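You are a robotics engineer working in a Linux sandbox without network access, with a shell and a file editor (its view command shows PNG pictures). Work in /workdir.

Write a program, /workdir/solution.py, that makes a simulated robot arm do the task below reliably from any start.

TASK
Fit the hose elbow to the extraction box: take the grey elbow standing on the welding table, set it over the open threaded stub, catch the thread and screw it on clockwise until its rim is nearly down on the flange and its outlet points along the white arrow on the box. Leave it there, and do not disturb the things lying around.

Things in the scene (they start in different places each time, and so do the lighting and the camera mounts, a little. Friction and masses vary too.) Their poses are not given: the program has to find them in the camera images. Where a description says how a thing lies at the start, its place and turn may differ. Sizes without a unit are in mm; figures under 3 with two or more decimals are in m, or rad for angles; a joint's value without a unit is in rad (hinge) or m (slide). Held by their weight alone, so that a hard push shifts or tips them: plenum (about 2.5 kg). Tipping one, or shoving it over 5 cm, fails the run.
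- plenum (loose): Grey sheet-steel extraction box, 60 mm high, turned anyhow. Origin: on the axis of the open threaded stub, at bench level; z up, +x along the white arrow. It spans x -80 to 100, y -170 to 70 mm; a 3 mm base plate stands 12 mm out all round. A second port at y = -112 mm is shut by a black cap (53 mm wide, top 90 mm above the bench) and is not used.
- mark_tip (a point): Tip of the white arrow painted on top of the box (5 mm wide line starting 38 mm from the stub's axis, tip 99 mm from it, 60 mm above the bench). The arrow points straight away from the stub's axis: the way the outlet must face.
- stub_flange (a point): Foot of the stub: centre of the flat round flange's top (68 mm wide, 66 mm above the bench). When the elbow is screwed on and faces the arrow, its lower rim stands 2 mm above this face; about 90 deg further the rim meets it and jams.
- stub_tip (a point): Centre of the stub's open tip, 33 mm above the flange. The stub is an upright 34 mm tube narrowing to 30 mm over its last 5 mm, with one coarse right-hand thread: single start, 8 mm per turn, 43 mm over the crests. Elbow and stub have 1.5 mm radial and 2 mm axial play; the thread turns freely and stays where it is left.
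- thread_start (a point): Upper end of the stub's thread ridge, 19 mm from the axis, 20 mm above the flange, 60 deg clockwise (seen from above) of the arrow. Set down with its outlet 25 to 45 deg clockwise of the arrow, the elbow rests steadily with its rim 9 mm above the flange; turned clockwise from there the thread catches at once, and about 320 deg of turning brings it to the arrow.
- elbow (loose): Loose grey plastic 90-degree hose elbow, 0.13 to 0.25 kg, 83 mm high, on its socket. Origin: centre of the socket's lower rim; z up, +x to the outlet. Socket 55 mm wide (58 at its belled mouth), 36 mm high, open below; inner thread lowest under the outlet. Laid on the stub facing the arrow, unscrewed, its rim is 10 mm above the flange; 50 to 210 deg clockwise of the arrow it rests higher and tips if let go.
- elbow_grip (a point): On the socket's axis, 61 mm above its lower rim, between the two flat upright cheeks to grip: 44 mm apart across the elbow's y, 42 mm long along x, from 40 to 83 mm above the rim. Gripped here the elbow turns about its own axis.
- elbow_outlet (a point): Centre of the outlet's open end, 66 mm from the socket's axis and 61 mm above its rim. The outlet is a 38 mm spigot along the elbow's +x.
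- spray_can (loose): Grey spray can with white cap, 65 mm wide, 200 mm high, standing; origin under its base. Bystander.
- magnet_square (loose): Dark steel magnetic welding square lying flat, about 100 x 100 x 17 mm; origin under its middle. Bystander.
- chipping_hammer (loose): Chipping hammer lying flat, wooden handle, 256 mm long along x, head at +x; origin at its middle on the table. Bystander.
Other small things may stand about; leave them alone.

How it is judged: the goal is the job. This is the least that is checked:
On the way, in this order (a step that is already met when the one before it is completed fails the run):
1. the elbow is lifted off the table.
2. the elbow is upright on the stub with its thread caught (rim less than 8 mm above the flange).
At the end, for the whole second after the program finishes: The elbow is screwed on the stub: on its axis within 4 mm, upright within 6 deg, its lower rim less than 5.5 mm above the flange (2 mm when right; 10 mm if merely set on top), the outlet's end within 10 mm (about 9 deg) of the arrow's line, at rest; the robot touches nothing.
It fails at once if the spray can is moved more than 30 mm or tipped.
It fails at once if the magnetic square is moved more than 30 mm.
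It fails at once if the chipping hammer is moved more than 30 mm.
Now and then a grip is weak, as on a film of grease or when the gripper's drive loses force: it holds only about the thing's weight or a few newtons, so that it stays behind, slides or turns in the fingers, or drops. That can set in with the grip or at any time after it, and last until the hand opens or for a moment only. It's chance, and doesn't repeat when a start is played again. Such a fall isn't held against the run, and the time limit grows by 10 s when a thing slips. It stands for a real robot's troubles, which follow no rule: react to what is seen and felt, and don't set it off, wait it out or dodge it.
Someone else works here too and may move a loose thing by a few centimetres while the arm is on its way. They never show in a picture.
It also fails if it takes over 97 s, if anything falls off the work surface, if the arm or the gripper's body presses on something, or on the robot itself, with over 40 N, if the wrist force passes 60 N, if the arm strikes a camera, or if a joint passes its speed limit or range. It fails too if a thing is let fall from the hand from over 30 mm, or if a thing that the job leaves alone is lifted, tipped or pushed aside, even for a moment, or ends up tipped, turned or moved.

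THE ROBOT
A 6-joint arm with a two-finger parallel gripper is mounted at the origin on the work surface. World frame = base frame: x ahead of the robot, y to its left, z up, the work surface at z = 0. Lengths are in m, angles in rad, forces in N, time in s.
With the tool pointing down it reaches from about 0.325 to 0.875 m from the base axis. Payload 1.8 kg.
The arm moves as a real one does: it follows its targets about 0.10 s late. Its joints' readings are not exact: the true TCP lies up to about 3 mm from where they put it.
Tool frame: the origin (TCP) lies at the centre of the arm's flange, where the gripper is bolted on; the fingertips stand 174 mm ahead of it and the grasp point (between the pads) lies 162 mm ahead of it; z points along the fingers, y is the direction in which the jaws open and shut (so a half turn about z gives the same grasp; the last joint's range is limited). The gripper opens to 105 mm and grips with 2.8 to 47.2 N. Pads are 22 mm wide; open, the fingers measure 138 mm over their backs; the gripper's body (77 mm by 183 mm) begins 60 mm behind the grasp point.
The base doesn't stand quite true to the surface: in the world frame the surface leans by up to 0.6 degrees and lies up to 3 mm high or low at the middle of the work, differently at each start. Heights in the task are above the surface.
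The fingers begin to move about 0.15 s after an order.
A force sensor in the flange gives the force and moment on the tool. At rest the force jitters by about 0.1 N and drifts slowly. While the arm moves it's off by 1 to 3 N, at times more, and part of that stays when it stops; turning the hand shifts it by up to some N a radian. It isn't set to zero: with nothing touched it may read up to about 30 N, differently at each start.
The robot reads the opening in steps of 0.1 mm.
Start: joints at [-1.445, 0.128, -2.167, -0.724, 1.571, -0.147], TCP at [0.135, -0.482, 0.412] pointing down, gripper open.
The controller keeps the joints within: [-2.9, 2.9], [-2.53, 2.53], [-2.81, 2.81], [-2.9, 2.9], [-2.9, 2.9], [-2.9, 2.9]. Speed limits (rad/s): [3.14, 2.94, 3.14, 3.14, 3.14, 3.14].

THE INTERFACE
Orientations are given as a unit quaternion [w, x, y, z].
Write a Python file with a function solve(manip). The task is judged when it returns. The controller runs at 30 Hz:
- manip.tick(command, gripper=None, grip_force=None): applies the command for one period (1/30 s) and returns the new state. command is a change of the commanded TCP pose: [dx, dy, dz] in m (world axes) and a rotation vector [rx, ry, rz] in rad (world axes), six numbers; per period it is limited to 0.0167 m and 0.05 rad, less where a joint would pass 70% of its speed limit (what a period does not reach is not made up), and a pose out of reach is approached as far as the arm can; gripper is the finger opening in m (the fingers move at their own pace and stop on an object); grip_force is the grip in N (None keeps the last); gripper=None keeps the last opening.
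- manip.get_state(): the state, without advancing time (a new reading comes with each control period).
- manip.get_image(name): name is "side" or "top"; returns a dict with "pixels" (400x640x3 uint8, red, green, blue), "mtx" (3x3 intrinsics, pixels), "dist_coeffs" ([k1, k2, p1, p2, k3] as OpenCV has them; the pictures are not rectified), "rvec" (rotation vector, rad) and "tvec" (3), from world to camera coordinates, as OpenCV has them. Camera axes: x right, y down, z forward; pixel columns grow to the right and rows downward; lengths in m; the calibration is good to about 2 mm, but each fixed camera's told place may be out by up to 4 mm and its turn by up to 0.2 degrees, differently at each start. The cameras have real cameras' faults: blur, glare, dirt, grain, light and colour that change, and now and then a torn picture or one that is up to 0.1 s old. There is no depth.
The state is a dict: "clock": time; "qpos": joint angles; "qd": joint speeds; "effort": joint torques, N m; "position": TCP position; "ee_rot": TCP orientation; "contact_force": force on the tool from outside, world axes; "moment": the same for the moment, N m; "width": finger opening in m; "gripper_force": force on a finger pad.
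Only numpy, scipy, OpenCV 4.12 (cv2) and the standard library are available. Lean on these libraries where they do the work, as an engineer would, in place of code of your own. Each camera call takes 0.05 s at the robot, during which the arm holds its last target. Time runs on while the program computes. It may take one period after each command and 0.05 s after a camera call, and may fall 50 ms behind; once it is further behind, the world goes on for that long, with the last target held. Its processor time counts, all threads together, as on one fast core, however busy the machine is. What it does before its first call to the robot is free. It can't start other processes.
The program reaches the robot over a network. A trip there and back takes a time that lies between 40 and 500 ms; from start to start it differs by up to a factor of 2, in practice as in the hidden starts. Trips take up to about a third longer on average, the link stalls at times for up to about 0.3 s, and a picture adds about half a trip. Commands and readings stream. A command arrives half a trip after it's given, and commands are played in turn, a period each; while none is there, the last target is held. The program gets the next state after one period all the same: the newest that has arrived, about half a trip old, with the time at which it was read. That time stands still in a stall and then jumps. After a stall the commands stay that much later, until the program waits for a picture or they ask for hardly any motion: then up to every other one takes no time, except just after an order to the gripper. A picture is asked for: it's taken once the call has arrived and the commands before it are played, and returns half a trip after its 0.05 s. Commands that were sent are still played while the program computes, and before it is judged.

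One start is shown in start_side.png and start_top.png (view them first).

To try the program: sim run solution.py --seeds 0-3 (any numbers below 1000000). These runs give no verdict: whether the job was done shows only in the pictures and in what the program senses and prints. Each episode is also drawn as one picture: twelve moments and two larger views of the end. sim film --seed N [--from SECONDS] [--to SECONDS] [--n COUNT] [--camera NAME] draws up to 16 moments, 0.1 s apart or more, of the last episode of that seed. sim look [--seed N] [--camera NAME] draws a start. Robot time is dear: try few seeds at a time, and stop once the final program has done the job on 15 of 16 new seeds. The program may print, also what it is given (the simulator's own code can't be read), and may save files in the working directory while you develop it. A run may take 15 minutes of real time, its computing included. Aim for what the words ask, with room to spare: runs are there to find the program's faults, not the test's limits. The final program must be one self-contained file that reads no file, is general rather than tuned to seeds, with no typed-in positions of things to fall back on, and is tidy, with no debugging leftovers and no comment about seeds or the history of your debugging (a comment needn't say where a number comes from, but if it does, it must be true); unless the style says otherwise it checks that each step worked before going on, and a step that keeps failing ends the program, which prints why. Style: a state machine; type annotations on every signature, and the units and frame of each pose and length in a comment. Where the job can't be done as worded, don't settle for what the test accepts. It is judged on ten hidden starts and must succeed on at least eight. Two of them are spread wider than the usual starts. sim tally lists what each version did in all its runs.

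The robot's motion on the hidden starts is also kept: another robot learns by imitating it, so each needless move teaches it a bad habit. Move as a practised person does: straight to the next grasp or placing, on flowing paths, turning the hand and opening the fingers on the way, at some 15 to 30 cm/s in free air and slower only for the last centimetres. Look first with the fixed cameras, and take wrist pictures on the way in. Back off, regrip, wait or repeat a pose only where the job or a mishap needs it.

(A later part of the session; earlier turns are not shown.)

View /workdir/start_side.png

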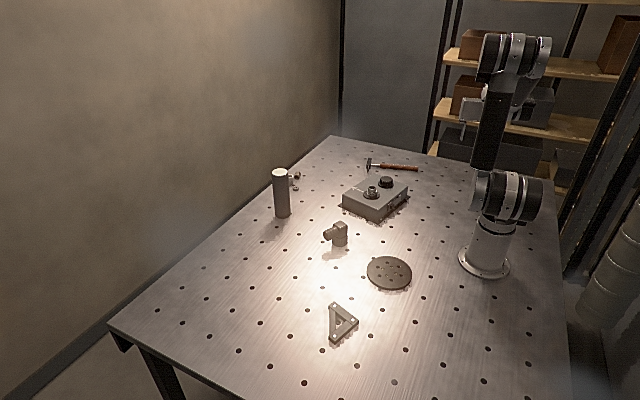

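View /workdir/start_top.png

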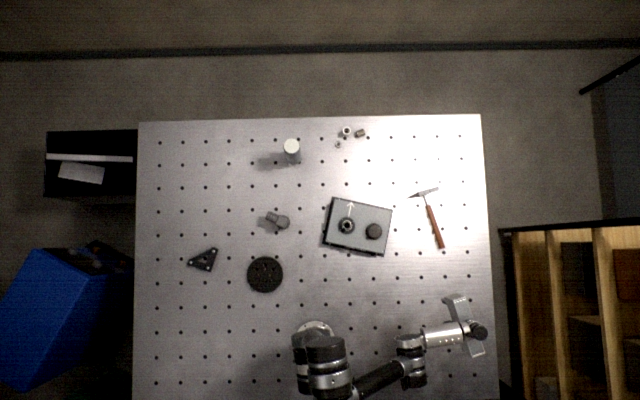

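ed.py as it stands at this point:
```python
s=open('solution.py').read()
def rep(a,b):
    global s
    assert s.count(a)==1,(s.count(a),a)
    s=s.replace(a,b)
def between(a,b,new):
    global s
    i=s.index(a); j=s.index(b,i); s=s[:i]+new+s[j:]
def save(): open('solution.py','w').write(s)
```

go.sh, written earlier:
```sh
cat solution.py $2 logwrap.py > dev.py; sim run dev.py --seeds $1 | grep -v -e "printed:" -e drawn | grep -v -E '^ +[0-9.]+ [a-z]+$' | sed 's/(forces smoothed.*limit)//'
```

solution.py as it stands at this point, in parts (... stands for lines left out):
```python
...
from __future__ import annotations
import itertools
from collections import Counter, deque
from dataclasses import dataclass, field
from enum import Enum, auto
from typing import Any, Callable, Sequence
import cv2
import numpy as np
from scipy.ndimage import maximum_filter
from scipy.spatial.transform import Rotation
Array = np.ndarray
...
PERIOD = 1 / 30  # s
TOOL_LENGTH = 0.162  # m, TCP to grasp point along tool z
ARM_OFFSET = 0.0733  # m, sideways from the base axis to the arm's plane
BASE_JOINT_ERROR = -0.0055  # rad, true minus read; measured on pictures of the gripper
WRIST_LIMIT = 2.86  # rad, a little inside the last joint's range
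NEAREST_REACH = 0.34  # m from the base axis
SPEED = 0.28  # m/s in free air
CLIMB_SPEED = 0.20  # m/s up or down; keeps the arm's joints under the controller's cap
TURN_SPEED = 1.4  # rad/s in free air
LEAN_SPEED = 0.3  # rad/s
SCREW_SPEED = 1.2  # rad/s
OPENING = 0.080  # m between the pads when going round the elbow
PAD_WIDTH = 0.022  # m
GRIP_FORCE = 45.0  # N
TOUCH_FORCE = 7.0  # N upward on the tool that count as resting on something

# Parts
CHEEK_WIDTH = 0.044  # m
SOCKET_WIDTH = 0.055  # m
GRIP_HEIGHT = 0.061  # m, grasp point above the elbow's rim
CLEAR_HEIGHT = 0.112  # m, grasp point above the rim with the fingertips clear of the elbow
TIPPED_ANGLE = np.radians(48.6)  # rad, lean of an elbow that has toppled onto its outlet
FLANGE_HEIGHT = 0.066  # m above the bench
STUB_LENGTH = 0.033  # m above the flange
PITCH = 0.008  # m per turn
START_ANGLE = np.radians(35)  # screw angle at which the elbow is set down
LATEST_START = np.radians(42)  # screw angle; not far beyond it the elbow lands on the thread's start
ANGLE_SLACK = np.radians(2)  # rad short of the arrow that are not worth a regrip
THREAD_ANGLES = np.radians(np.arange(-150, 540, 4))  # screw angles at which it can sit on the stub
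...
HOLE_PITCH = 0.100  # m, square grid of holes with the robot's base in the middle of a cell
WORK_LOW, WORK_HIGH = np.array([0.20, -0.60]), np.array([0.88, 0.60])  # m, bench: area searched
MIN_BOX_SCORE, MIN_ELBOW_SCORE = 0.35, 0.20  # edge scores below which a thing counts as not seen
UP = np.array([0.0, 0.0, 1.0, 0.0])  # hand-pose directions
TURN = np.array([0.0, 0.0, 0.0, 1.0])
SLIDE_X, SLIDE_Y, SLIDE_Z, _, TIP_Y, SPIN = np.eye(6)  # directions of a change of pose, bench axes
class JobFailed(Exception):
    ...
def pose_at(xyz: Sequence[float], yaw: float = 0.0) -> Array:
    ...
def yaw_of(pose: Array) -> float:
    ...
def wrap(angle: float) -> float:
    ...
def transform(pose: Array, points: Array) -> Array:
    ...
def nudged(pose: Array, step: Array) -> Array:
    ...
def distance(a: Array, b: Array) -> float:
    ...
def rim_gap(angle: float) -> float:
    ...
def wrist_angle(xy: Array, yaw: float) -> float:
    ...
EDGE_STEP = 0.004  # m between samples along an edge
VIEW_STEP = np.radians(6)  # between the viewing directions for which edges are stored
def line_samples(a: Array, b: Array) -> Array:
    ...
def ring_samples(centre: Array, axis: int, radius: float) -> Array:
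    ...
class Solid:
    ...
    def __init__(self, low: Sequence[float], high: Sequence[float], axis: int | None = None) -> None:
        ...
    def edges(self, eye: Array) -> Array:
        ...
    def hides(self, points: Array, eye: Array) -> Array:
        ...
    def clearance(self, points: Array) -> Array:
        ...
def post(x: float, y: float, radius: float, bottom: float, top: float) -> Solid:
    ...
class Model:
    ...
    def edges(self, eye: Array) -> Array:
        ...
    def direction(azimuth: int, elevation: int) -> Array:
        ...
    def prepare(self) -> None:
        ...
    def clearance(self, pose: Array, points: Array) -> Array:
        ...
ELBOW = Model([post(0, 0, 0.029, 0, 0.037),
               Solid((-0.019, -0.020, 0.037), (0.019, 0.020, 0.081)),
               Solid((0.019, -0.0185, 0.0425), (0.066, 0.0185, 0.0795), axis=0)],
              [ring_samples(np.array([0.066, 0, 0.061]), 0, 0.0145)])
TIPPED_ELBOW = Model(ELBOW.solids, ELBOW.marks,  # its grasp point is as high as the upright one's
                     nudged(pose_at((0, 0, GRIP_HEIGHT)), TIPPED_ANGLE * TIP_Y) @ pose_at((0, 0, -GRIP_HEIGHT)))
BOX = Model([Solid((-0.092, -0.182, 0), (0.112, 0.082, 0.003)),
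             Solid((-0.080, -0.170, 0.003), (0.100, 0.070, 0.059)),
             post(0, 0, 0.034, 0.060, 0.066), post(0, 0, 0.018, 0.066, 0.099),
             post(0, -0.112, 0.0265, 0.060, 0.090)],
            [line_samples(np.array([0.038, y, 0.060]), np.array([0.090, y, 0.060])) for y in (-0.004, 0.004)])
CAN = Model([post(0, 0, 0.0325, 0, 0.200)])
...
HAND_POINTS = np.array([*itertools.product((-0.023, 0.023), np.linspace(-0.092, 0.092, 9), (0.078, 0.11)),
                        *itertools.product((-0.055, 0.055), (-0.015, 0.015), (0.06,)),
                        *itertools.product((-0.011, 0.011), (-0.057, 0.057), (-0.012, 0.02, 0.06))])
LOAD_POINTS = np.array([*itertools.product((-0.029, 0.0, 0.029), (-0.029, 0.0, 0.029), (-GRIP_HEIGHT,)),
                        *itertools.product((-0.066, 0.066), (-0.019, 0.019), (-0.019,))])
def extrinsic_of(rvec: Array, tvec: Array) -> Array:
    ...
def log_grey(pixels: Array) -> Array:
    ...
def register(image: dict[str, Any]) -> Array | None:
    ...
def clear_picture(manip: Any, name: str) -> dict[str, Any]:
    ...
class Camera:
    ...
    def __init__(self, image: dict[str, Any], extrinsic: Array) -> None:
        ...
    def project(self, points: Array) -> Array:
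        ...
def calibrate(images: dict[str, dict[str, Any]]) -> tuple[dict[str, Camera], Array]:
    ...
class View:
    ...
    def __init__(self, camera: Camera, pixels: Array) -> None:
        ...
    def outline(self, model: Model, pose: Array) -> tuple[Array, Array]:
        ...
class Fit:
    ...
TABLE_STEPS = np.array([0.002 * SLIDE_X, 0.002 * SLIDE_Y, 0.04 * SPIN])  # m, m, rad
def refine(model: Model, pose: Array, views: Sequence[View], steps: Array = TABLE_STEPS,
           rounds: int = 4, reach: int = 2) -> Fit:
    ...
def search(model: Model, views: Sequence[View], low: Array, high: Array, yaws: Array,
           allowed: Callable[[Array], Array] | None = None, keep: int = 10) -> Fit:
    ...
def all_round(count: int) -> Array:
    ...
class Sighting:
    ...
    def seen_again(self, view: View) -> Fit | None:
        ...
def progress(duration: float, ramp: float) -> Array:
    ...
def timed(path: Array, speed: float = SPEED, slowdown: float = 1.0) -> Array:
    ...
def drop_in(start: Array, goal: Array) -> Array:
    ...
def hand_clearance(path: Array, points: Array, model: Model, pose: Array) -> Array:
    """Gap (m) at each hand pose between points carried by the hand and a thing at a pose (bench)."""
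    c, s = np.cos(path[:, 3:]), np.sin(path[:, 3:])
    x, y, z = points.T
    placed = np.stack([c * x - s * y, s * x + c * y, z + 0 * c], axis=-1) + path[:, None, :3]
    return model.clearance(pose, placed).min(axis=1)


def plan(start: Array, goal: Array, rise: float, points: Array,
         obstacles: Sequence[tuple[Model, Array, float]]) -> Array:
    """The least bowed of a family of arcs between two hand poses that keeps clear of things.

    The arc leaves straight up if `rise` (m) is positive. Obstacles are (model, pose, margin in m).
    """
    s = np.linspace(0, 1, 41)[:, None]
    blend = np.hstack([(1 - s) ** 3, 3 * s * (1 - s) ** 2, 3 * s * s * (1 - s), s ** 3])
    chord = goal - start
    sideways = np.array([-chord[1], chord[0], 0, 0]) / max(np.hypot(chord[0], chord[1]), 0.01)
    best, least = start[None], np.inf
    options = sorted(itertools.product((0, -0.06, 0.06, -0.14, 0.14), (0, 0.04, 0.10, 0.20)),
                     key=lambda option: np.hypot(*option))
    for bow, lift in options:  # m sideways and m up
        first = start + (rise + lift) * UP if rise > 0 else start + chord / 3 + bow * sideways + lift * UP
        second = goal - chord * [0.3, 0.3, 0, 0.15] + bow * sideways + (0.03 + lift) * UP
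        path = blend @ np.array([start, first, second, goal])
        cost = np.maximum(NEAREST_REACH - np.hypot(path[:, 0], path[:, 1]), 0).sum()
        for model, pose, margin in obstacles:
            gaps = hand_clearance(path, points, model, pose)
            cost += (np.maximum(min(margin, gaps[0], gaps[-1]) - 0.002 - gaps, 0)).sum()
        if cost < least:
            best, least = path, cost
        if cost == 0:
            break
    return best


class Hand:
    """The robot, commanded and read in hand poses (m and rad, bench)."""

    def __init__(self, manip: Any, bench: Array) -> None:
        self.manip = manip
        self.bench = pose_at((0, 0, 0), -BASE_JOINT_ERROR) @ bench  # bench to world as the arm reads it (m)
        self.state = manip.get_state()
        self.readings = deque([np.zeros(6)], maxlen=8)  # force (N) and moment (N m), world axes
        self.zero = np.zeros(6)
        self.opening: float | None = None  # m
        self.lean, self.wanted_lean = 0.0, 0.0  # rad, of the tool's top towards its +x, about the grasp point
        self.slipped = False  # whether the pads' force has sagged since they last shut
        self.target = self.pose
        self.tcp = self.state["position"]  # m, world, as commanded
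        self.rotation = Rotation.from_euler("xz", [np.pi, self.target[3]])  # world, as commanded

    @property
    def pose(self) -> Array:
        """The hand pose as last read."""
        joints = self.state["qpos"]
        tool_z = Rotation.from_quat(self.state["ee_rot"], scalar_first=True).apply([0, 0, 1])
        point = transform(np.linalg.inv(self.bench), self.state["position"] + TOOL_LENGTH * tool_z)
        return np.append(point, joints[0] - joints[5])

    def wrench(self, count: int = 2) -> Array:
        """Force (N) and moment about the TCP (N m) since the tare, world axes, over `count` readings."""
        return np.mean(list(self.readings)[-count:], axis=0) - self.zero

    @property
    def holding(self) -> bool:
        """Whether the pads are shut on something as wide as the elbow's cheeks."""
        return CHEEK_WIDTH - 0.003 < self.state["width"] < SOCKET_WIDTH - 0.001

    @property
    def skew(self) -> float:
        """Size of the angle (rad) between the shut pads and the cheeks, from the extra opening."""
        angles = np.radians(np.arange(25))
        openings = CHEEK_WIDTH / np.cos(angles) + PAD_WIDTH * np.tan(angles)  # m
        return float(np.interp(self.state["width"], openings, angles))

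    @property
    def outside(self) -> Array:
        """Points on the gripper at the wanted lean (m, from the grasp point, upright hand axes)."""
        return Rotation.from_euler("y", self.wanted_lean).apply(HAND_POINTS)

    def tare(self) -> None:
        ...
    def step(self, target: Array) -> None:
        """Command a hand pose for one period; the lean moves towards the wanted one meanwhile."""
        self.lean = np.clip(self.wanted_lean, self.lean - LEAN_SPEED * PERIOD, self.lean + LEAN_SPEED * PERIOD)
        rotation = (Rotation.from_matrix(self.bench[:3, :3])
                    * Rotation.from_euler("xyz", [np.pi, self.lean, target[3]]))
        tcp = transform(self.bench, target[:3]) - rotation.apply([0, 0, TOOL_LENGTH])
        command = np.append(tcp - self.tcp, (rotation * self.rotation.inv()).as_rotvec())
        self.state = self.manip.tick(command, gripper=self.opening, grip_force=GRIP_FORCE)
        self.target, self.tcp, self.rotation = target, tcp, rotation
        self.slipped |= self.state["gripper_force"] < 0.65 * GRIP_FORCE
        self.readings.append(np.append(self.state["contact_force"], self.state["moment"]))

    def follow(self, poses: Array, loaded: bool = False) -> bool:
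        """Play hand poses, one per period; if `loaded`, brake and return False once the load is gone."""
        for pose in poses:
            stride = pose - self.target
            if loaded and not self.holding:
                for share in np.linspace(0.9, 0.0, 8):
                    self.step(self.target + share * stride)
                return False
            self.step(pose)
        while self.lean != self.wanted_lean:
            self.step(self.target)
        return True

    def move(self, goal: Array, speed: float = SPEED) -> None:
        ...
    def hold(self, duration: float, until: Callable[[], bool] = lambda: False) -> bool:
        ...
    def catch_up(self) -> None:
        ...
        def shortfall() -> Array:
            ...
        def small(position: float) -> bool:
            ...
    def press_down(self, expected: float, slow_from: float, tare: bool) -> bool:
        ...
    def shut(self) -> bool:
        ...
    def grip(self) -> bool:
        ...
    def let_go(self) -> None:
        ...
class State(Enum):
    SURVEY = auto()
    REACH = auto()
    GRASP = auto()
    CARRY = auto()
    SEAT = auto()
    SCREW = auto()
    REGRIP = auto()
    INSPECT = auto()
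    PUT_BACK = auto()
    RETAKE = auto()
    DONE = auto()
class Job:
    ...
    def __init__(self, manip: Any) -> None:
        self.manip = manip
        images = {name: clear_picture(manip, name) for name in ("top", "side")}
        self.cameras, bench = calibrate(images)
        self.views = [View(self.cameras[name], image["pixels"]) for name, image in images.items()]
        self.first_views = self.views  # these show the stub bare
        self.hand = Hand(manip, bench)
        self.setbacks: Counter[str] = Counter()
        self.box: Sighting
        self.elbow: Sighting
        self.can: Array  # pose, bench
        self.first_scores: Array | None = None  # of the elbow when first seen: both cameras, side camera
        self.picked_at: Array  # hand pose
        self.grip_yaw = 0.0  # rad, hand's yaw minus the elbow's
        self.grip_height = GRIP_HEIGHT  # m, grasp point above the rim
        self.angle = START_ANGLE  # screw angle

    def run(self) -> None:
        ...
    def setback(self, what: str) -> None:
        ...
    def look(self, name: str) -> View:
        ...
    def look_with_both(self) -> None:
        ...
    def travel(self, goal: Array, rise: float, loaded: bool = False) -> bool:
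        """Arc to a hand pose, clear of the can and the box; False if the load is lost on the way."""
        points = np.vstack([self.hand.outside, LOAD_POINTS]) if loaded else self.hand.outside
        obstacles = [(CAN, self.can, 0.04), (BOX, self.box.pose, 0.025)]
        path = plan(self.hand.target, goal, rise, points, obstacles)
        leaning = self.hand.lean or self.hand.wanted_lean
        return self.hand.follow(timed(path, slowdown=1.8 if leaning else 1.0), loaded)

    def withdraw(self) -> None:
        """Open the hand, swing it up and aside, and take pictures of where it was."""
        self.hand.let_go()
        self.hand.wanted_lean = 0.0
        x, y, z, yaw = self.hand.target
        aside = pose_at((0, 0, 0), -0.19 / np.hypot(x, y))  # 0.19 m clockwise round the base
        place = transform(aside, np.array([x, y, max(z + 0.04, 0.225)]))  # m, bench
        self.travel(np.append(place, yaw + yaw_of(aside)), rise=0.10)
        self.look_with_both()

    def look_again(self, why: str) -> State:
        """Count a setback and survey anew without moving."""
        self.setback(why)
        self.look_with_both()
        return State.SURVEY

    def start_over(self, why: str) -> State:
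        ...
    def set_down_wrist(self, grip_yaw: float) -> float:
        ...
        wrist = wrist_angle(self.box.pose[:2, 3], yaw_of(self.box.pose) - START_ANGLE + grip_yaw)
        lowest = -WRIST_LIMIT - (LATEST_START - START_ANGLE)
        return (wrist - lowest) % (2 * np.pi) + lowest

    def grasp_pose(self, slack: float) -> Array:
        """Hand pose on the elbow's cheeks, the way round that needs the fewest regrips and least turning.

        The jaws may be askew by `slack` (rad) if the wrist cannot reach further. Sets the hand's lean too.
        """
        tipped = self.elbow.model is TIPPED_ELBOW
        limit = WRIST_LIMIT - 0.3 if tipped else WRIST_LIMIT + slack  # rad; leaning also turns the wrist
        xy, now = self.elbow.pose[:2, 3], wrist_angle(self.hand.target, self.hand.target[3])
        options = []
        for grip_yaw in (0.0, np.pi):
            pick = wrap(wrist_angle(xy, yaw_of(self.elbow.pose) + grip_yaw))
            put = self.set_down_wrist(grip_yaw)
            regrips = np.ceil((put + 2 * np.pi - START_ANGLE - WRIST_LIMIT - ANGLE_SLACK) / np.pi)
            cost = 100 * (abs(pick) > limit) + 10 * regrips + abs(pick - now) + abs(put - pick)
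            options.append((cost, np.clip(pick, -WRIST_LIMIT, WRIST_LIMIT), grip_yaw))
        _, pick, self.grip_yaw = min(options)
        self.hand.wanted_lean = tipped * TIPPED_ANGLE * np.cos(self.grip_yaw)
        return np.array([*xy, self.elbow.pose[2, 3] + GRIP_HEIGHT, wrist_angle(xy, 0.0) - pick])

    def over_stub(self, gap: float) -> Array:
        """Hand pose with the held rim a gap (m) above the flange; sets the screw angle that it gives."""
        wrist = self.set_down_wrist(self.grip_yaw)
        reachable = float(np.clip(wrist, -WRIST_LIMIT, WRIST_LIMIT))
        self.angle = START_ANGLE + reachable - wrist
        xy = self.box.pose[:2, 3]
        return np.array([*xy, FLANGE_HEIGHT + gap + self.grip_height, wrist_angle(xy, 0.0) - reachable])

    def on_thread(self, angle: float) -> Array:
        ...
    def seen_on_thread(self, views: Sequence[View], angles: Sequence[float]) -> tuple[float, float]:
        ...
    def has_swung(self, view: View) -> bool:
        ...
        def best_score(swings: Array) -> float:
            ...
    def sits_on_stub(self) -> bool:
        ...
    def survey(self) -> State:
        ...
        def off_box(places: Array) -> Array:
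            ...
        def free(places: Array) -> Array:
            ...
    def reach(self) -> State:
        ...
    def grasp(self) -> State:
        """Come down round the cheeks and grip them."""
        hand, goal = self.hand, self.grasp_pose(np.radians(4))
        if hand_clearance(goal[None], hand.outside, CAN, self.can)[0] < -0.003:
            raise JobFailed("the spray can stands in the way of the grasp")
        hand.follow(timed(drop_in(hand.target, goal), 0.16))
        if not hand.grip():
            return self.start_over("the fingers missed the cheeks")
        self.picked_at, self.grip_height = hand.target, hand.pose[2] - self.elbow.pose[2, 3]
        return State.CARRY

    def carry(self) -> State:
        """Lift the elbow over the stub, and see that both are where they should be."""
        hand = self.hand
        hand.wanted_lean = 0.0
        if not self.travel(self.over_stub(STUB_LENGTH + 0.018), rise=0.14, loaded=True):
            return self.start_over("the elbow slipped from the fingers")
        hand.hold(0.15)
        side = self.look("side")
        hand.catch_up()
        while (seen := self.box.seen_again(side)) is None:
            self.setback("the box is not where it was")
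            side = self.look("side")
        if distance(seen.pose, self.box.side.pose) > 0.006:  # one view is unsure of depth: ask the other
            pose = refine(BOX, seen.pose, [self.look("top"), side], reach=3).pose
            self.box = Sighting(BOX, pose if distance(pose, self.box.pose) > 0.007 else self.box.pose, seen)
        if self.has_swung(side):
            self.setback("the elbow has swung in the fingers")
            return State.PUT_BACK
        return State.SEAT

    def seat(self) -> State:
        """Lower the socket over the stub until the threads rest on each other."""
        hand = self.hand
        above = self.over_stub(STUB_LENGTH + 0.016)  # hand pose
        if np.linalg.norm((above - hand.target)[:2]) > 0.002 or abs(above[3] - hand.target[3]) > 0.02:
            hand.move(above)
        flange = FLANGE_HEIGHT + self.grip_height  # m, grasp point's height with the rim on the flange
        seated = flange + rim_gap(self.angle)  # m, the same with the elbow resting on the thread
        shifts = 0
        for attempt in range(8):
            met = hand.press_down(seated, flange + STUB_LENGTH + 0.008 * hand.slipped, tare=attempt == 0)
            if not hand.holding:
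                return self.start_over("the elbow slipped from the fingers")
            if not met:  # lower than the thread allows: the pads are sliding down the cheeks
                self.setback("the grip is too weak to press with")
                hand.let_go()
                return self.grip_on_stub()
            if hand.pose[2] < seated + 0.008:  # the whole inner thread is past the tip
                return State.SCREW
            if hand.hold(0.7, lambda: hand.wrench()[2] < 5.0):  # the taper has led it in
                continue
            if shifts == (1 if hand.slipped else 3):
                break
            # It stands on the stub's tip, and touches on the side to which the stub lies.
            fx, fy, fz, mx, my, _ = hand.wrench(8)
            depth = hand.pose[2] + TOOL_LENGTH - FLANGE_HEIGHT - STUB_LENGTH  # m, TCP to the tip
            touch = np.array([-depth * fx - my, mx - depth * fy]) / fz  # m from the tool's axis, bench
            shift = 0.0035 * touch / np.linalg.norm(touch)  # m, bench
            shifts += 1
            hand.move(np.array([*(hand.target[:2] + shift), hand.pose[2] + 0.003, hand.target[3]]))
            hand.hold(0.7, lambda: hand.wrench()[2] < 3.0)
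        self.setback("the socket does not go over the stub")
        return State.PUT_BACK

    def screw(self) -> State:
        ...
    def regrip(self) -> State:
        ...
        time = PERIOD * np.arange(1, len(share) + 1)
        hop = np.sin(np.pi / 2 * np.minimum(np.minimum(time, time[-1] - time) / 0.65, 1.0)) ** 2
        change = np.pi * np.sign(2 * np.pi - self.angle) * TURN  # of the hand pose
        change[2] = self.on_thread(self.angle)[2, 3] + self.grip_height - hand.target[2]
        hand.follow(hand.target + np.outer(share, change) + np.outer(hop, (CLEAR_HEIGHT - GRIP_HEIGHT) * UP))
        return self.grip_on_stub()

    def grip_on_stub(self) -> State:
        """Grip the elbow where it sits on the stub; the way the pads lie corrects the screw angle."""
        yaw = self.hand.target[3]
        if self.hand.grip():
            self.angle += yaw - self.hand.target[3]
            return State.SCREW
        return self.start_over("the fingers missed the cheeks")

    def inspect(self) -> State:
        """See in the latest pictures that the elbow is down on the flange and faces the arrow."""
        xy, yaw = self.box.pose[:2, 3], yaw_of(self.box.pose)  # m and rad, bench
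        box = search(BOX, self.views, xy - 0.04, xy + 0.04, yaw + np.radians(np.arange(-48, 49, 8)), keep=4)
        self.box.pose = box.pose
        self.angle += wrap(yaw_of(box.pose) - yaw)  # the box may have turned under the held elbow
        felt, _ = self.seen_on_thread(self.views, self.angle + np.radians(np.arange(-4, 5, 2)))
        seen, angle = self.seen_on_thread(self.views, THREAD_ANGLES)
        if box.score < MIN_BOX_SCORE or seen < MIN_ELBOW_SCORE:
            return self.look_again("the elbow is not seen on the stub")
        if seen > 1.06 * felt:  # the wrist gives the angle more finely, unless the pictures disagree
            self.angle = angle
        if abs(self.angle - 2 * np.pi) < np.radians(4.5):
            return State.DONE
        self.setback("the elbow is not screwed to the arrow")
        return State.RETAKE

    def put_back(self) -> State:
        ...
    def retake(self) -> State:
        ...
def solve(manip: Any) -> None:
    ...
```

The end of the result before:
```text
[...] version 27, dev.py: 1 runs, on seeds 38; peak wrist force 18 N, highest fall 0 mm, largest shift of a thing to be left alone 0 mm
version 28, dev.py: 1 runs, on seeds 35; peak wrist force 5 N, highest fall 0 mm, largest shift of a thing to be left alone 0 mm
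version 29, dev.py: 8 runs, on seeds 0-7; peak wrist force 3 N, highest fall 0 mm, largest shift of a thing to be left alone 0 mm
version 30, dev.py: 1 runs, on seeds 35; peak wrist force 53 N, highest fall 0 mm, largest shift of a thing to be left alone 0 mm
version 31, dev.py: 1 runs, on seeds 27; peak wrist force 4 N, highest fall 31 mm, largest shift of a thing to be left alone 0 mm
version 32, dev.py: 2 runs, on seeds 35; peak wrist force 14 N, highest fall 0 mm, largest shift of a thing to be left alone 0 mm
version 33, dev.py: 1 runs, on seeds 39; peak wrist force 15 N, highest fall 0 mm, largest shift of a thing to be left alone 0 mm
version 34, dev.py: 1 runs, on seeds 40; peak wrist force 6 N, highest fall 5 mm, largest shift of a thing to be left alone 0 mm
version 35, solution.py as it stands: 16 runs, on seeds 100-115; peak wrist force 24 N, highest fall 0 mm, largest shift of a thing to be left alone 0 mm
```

```bash
cd /workdir; cat > dbg1.py <<'E'

def _w(name,f):
    o=getattr(Job,name); setattr(Job,name,lambda s,*a,**k:f(o,s,*a,**k))
def _g(o,j):
    g=j.grasp_pose(0.07)
    print('DBG elbow',j.elbow.pose[:3,3].round(4),np.degrees(yaw_of(j.elbow.pose)).round(1),'can',j.can[:3,3].round(4),'can in hand',(np.linalg.inv(pose_at(g[:3],g[3]))@j.can)[:2,3].round(4),'clr',hand_clearance(g[None],j.hand.outside,CAN,j.can), 'gy',j.grip_yaw)
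    return o(j)
_w('grasp',_g)
def _i(o,j):
    a=j.angle; r=o(j)
    print('DBG insp felt',np.degrees(a).round(1),'->',np.degrees(j.angle).round(1),[(d,round(j.seen_on_thread(j.views,[np.radians(d)])[0],3)) for d in range(336,390,4)])
    return r
_w('inspect',_i)
E
bash go.sh 106 dbg1.py; bash go.sh 111 dbg1.py
python3 - <<'E'
import cv2,numpy as np
t=[]
for s in range(100,116):
    im=cv2.imread(f'pics/film_152_{s}.png'); c=im[675+150:675+360,230:500]
    c=cv2.resize(c,None,fx=1.6,fy=1.6,interpolation=cv2.INTER_CUBIC); cv2.putText(c,str(s),(5,20),0,.7,(0,255,255),2); t.append(c)
cv2.imwrite('a.png',np.vstack([np.hstack(t[i:i+4]) for i in range(0,16,4)]))
E
```

View /workdir/a.png

```text
seed 106: ran (7.03 s, 0.81 s of it while the program computed)
  peaks : {'wrist_N': 1.78, 'joint_speed': 0.22}
    4.9 DBG elbow [0.618  0.1415 0.    ] 82.2 can [0.7233 0.0918 0.    ] can in hand [-0.0349 -0.1111] clr [-0.01002063] gy 0.0
    4.9 stopped: the spray can stands in the way of the grasp
    log 87
1 run
seed 111: ran (38.47 s, 0.97 s of it while the program computed)
  peaks : {'wrist_N': 18.13, 'joint_speed': 0.45}
    4.3 DBG elbow [0.4438 0.1173 0.    ] 59.4 can [0.7518 0.0633 0.    ] can in hand [ 0.1102 -0.2926] clr [0.18626461] gy 0.0
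    23.7 the elbow is not screwed to the arrow
    23.7 DBG insp felt 360.0 -> 354.0 [(336, 0.378), (340, 0.413), (344, 0.461), (348, 0.542), (352, 0.619), (356, 0.604), (360, 0.593), (364, 0.582), (368, 0.492), (372, 0.456), (376, 0.415), (380, 0.374), (384, 0.324), (388, 0.288)]
    32.6 the pads are askew
    36.1 DBG insp felt 360.0 -> 359.7 [(336, 0.329), (340, 0.391), (344, 0.438), (348, 0.501), (352, 0.567), (356, 0.542), (360, 0.552), (364, 0.575), (368, 0.517), (372, 0.517), (376, 0.494), (380, 0.451), (384, 0.408), (388, 0.352)]
    36.1 the elbow is screwed on, 0.3 deg off the arrow
    log 88
1 run
```

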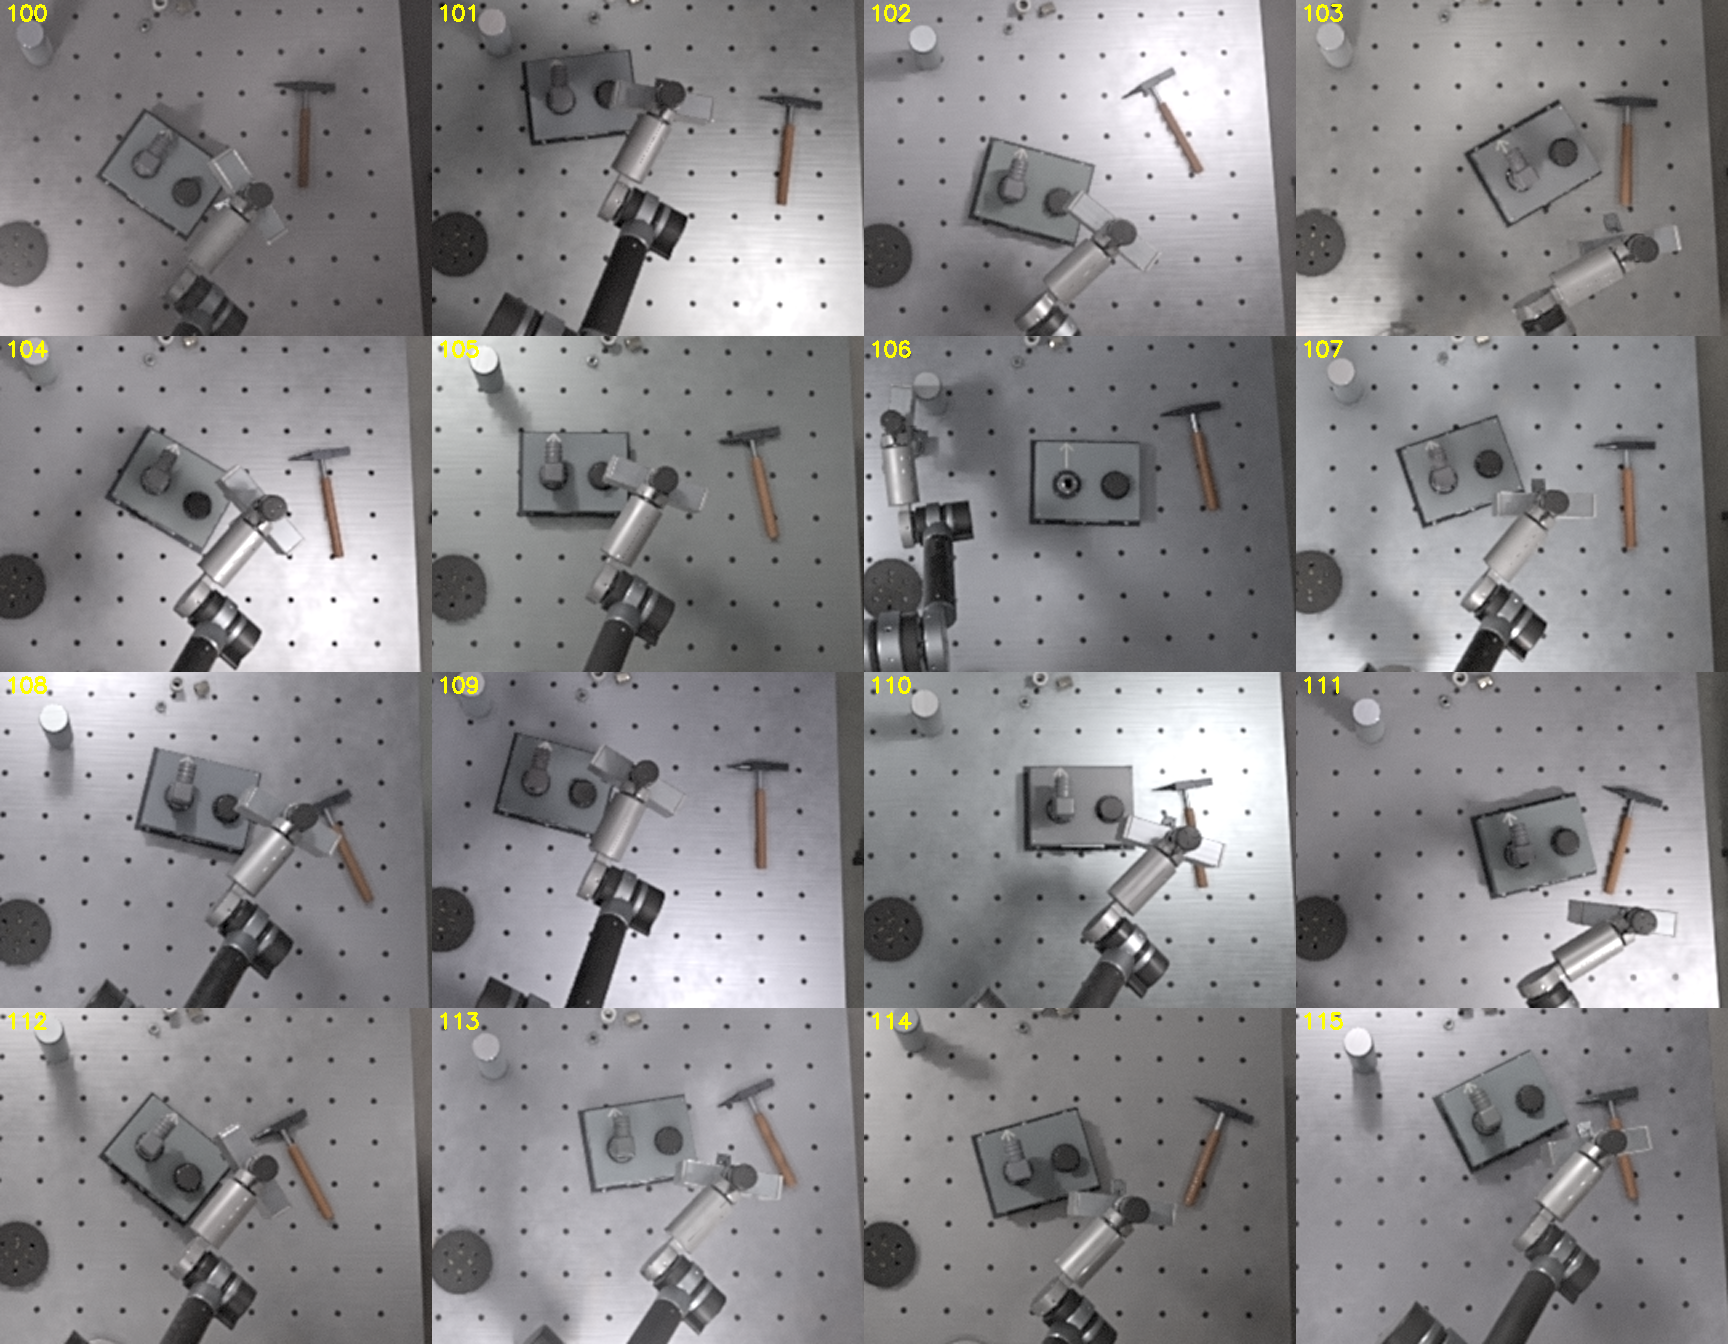

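```bash
cd /workdir; cp solution.py solution_v35.py; cat > e.py <<'E'
from ed import *
rep('''TOUCH_FORCE = 7.0''','''CAN_MARGIN = 0.006  # m wanted between the gripper and the spray can at the grasp
DODGES = np.radians(np.arange(-40, 41, 5))  # rad, leans of the hand with which it can grip the cheeks
TOUCH_FORCE = 7.0''')
rep('''def plan(start''','''def leaning_hand(lean: float) -> Array:
    """Points on the gripper at a lean (rad): m, from the grasp point, upright hand axes."""
    return Rotation.from_euler("y", lean).apply(HAND_POINTS)


def plan(start''')
between('''    @property
    def outside''','''    def tare''','')
rep('''and moment about the TCP (N m) since the tare, world axes, over `count` readings."""''','''and moment about the grasp point (N m) since the tare, world axes, over `count` readings."""''')
rep('''        self.readings.append(np.append(self.state["contact_force"], self.state["moment"]))''',
'''        force = self.state["contact_force"]
        moment = self.state["moment"] - np.cross(rotation.apply([0, 0, TOOL_LENGTH]), force)
        self.readings.append(np.append(force, moment))''')
rep('''        while self.lean != self.wanted_lean:
            self.step(self.target)
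        return True
''','''        self.finish_leaning()
        return True

    def finish_leaning(self) -> None:
        """Keep the grasp point still until the hand has the wanted lean."""
        while self.lean != self.wanted_lean:
            self.step(self.target)
''')
rep('''        self.grip_height = GRIP_HEIGHT  # m, grasp''','''        self.grip_lean = 0.0  # rad, hand's lean against the elbow's, to stay clear of the can
        self.grip_height = GRIP_HEIGHT  # m, grasp''')
rep('''        points = np.vstack([self.hand.outside, LOAD_POINTS]) if loaded else self.hand.outside
''','''        outside = leaning_hand(self.hand.wanted_lean)
        points = np.vstack([outside, LOAD_POINTS]) if loaded else outside
''')
rep('''        self.hand.wanted_lean = 0.0
        x, y, z, yaw''','''        self.hand.wanted_lean = self.grip_lean
        x, y, z, yaw''')
rep('''        self.look_with_both()

    def look_again''','''        self.hand.wanted_lean = self.grip_lean = 0.0
        self.look_with_both()

    def look_again''')
between('''        The jaws may be askew by''','''    def over_stub''','''        The jaws may be askew by `slack` (rad) if the wrist cannot reach further. Sets the hand's lean too:
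        that of the elbow, plus what it takes to stay clear of the can.
        """
        xy, now = self.elbow.pose[:2, 3], wrist_angle(self.hand.target, self.hand.target[3])
        options = []
        for grip_yaw, dodge in itertools.product((0.0, np.pi), DODGES):
            pick = wrap(wrist_angle(xy, yaw_of(self.elbow.pose) + grip_yaw))
            put = self.set_down_wrist(grip_yaw)
            lean = dodge + (self.elbow.model is TIPPED_ELBOW) * TIPPED_ANGLE * np.cos(grip_yaw)
            goal = np.array([*xy, self.elbow.pose[2, 3] + GRIP_HEIGHT,
                             wrist_angle(xy, 0.0) - np.clip(pick, -WRIST_LIMIT, WRIST_LIMIT)])  # hand pose
            gap = hand_clearance(goal[None], leaning_hand(lean), CAN, self.can)[0]  # m
            leaning_limit = WRIST_LIMIT - 0.3  # rad; leaning also turns the wrist
            beyond = (abs(pick) > (leaning_limit if lean else WRIST_LIMIT + slack)
                      or (dodge != 0 and abs(put) > leaning_limit) or abs(lean) > TIPPED_ANGLE)
            regrips = np.ceil((put + 2 * np.pi - START_ANGLE - WRIST_LIMIT - ANGLE_SLACK) / np.pi)
            cost = (2e4 * max(CAN_MARGIN - gap, 0.0) + 300 * beyond + 100 * abs(dodge - self.grip_lean)
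                    + 10 * regrips + abs(pick - now) + abs(put - pick))
            options.append((cost, grip_yaw, dodge, lean, gap, goal))
        _, self.grip_yaw, self.grip_lean, self.hand.wanted_lean, gap, goal = min(options)
        if gap < -0.002:
            raise JobFailed("the spray can stands in the way of the grasp")
        return goal

''')
rep('''        if hand_clearance(goal[None], hand.outside, CAN, self.can)[0] < -0.003:
            raise JobFailed("the spray can stands in the way of the grasp")
''','''        hand.finish_leaning()
''')
rep('''        hand.wanted_lean = 0.0
        if not self.travel(self.over_stub''','''        hand.wanted_lean = self.grip_lean
        if not self.travel(self.over_stub''')
rep('''                hand.let_go()
                return self.grip_on_stub()
            if hand.pose[2] < seated + 0.008:  # the whole inner thread is past the tip
                return State.SCREW
''','''                return self.grip_afresh()
            if hand.pose[2] < seated + 0.008:  # the whole inner thread is past the tip
                return self.grip_afresh() if self.grip_lean else State.SCREW
''')
rep('''hand.pose[2] + TOOL_LENGTH - FLANGE_HEIGHT - STUB_LENGTH  # m, TCP to the tip''','''hand.pose[2] - FLANGE_HEIGHT - STUB_LENGTH  # m, grasp point above the tip''')
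rep("# m from the tool's axis, bench","# m from the socket's axis, bench")
rep('''    def grip_on_stub(self)''','''    def grip_afresh(self) -> State:
        """Leave the elbow resting on the thread, stand the hand upright, and grip again."""
        self.hand.let_go()
        self.hand.wanted_lean = self.grip_lean = 0.0
        self.hand.finish_leaning()
        return self.grip_on_stub()

    def grip_on_stub(self)''')
rep("np.arange(-4, 5, 2)))","np.arange(-6, 7, 2)))")
rep("seen > 1.06 * felt","seen > 1.08 * felt")
save()
E
python3 e.py; python3 -m pyflakes solution.py; grep -n "outside" solution.py; python3 - <<'E'
import numpy as np; print(np.radians(np.arange(-40,41,5))[8])
E
cat > dbg1.py <<'E'

def _w(name,f):
    o=getattr(Job,name); setattr(Job,name,lambda s,*a,**k:f(o,s,*a,**k))
def _g(o,j):
    r=o(j); g=j.hand.target
    print('DBG can in hand',(np.linalg.inv(pose_at(g[:3],g[3]))@j.can)[:2,3].round(4),'clr',hand_clearance(g[None],leaning_hand(j.hand.lean),CAN,j.can), 'gy',j.grip_yaw,'lean',np.degrees(j.hand.lean), 'w',j.hand.state['width'])
    return r
_w('grasp',_g)
E
bash go.sh 106 dbg1.py
```

```text
248:# Points on the gripper's outside and on a held elbow (m, from the grasp point, hand axes, z up).
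748:        outside = leaning_hand(self.hand.wanted_lean)
749:        points = np.vstack([outside, LOAD_POINTS]) if loaded else outside
0.0
seed 106: ran (34.89 s, 0.89 s of it while the program computed)
  peaks : {'wrist_N': 22.52, 'joint_speed': 0.45}
    9.6 DBG can in hand [-0.0349 -0.1111] clr [0.01180212] gy 0.0 lean 20.0 w 0.043808
    32.3 the elbow is screwed on, 0.3 deg off the arrow
    log 89
1 run
```

```bash
cd /workdir; sim film --seed 106 --from 5 --to 24 --n 16 --camera side; sim tally | tail -1; python3 plot.py 89 8 33
```

```text
picture: /workdir/pics/part_1_106.png
The program as it stands hasn't run.
```

View /workdir/pics/part_1_106.png

View /workdir/a.png

```bash
cd /workdir; sim tally | tail -3
```

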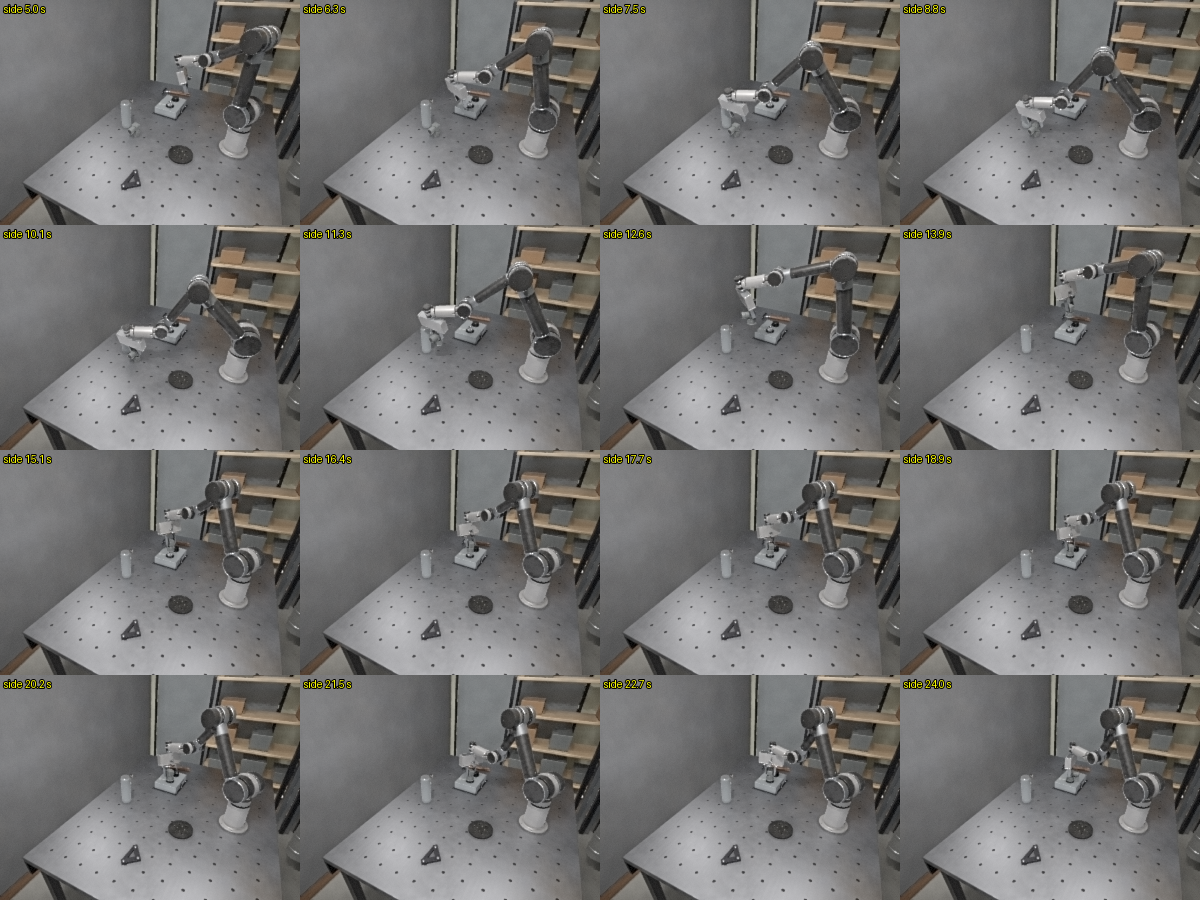

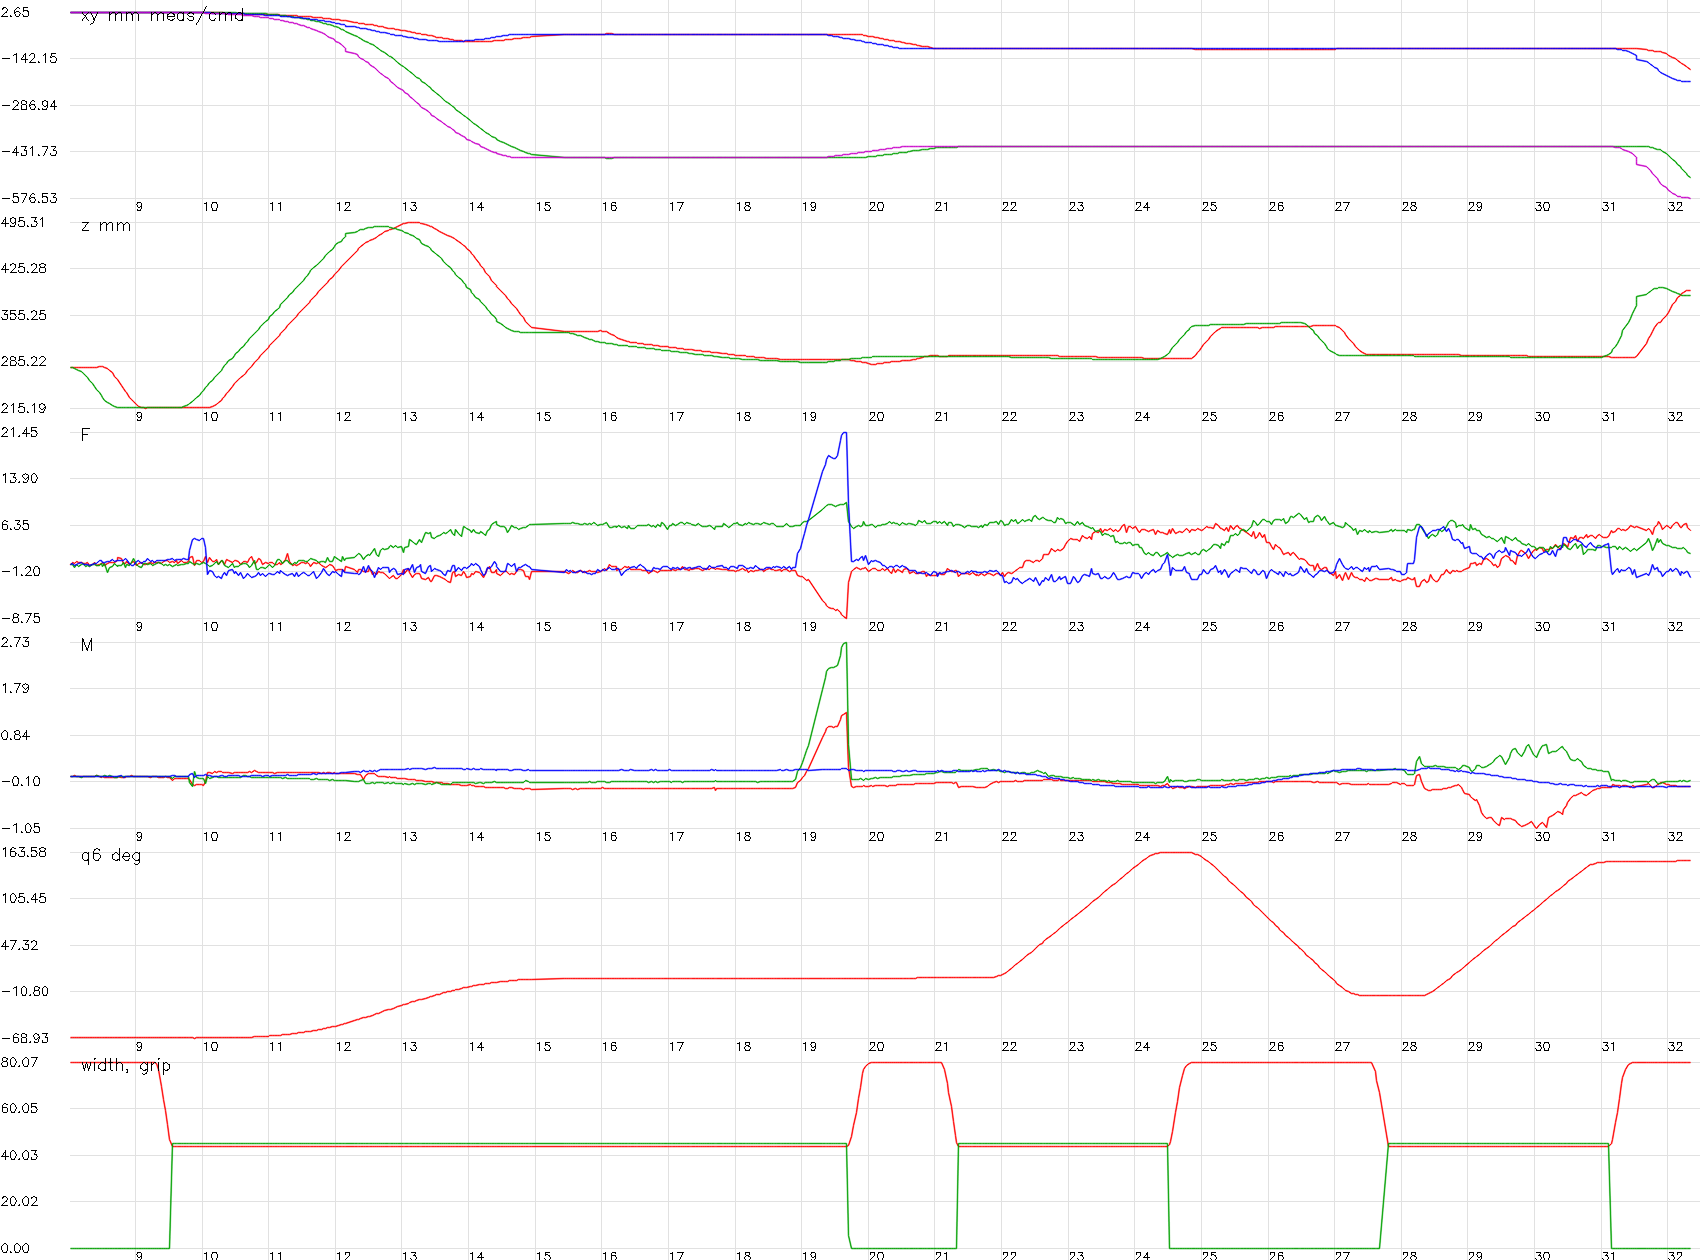

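```text
version 36, dev.py: 2 runs, on seeds 106,111; peak wrist force 18 N, highest fall 0 mm, largest shift of a thing to be left alone 0 mm
version 37, dev.py: 1 runs, on seeds 106; peak wrist force 22 N, highest fall 0 mm, largest shift of a thing to be left alone 0 mm
The program as it stands hasn't run.
```

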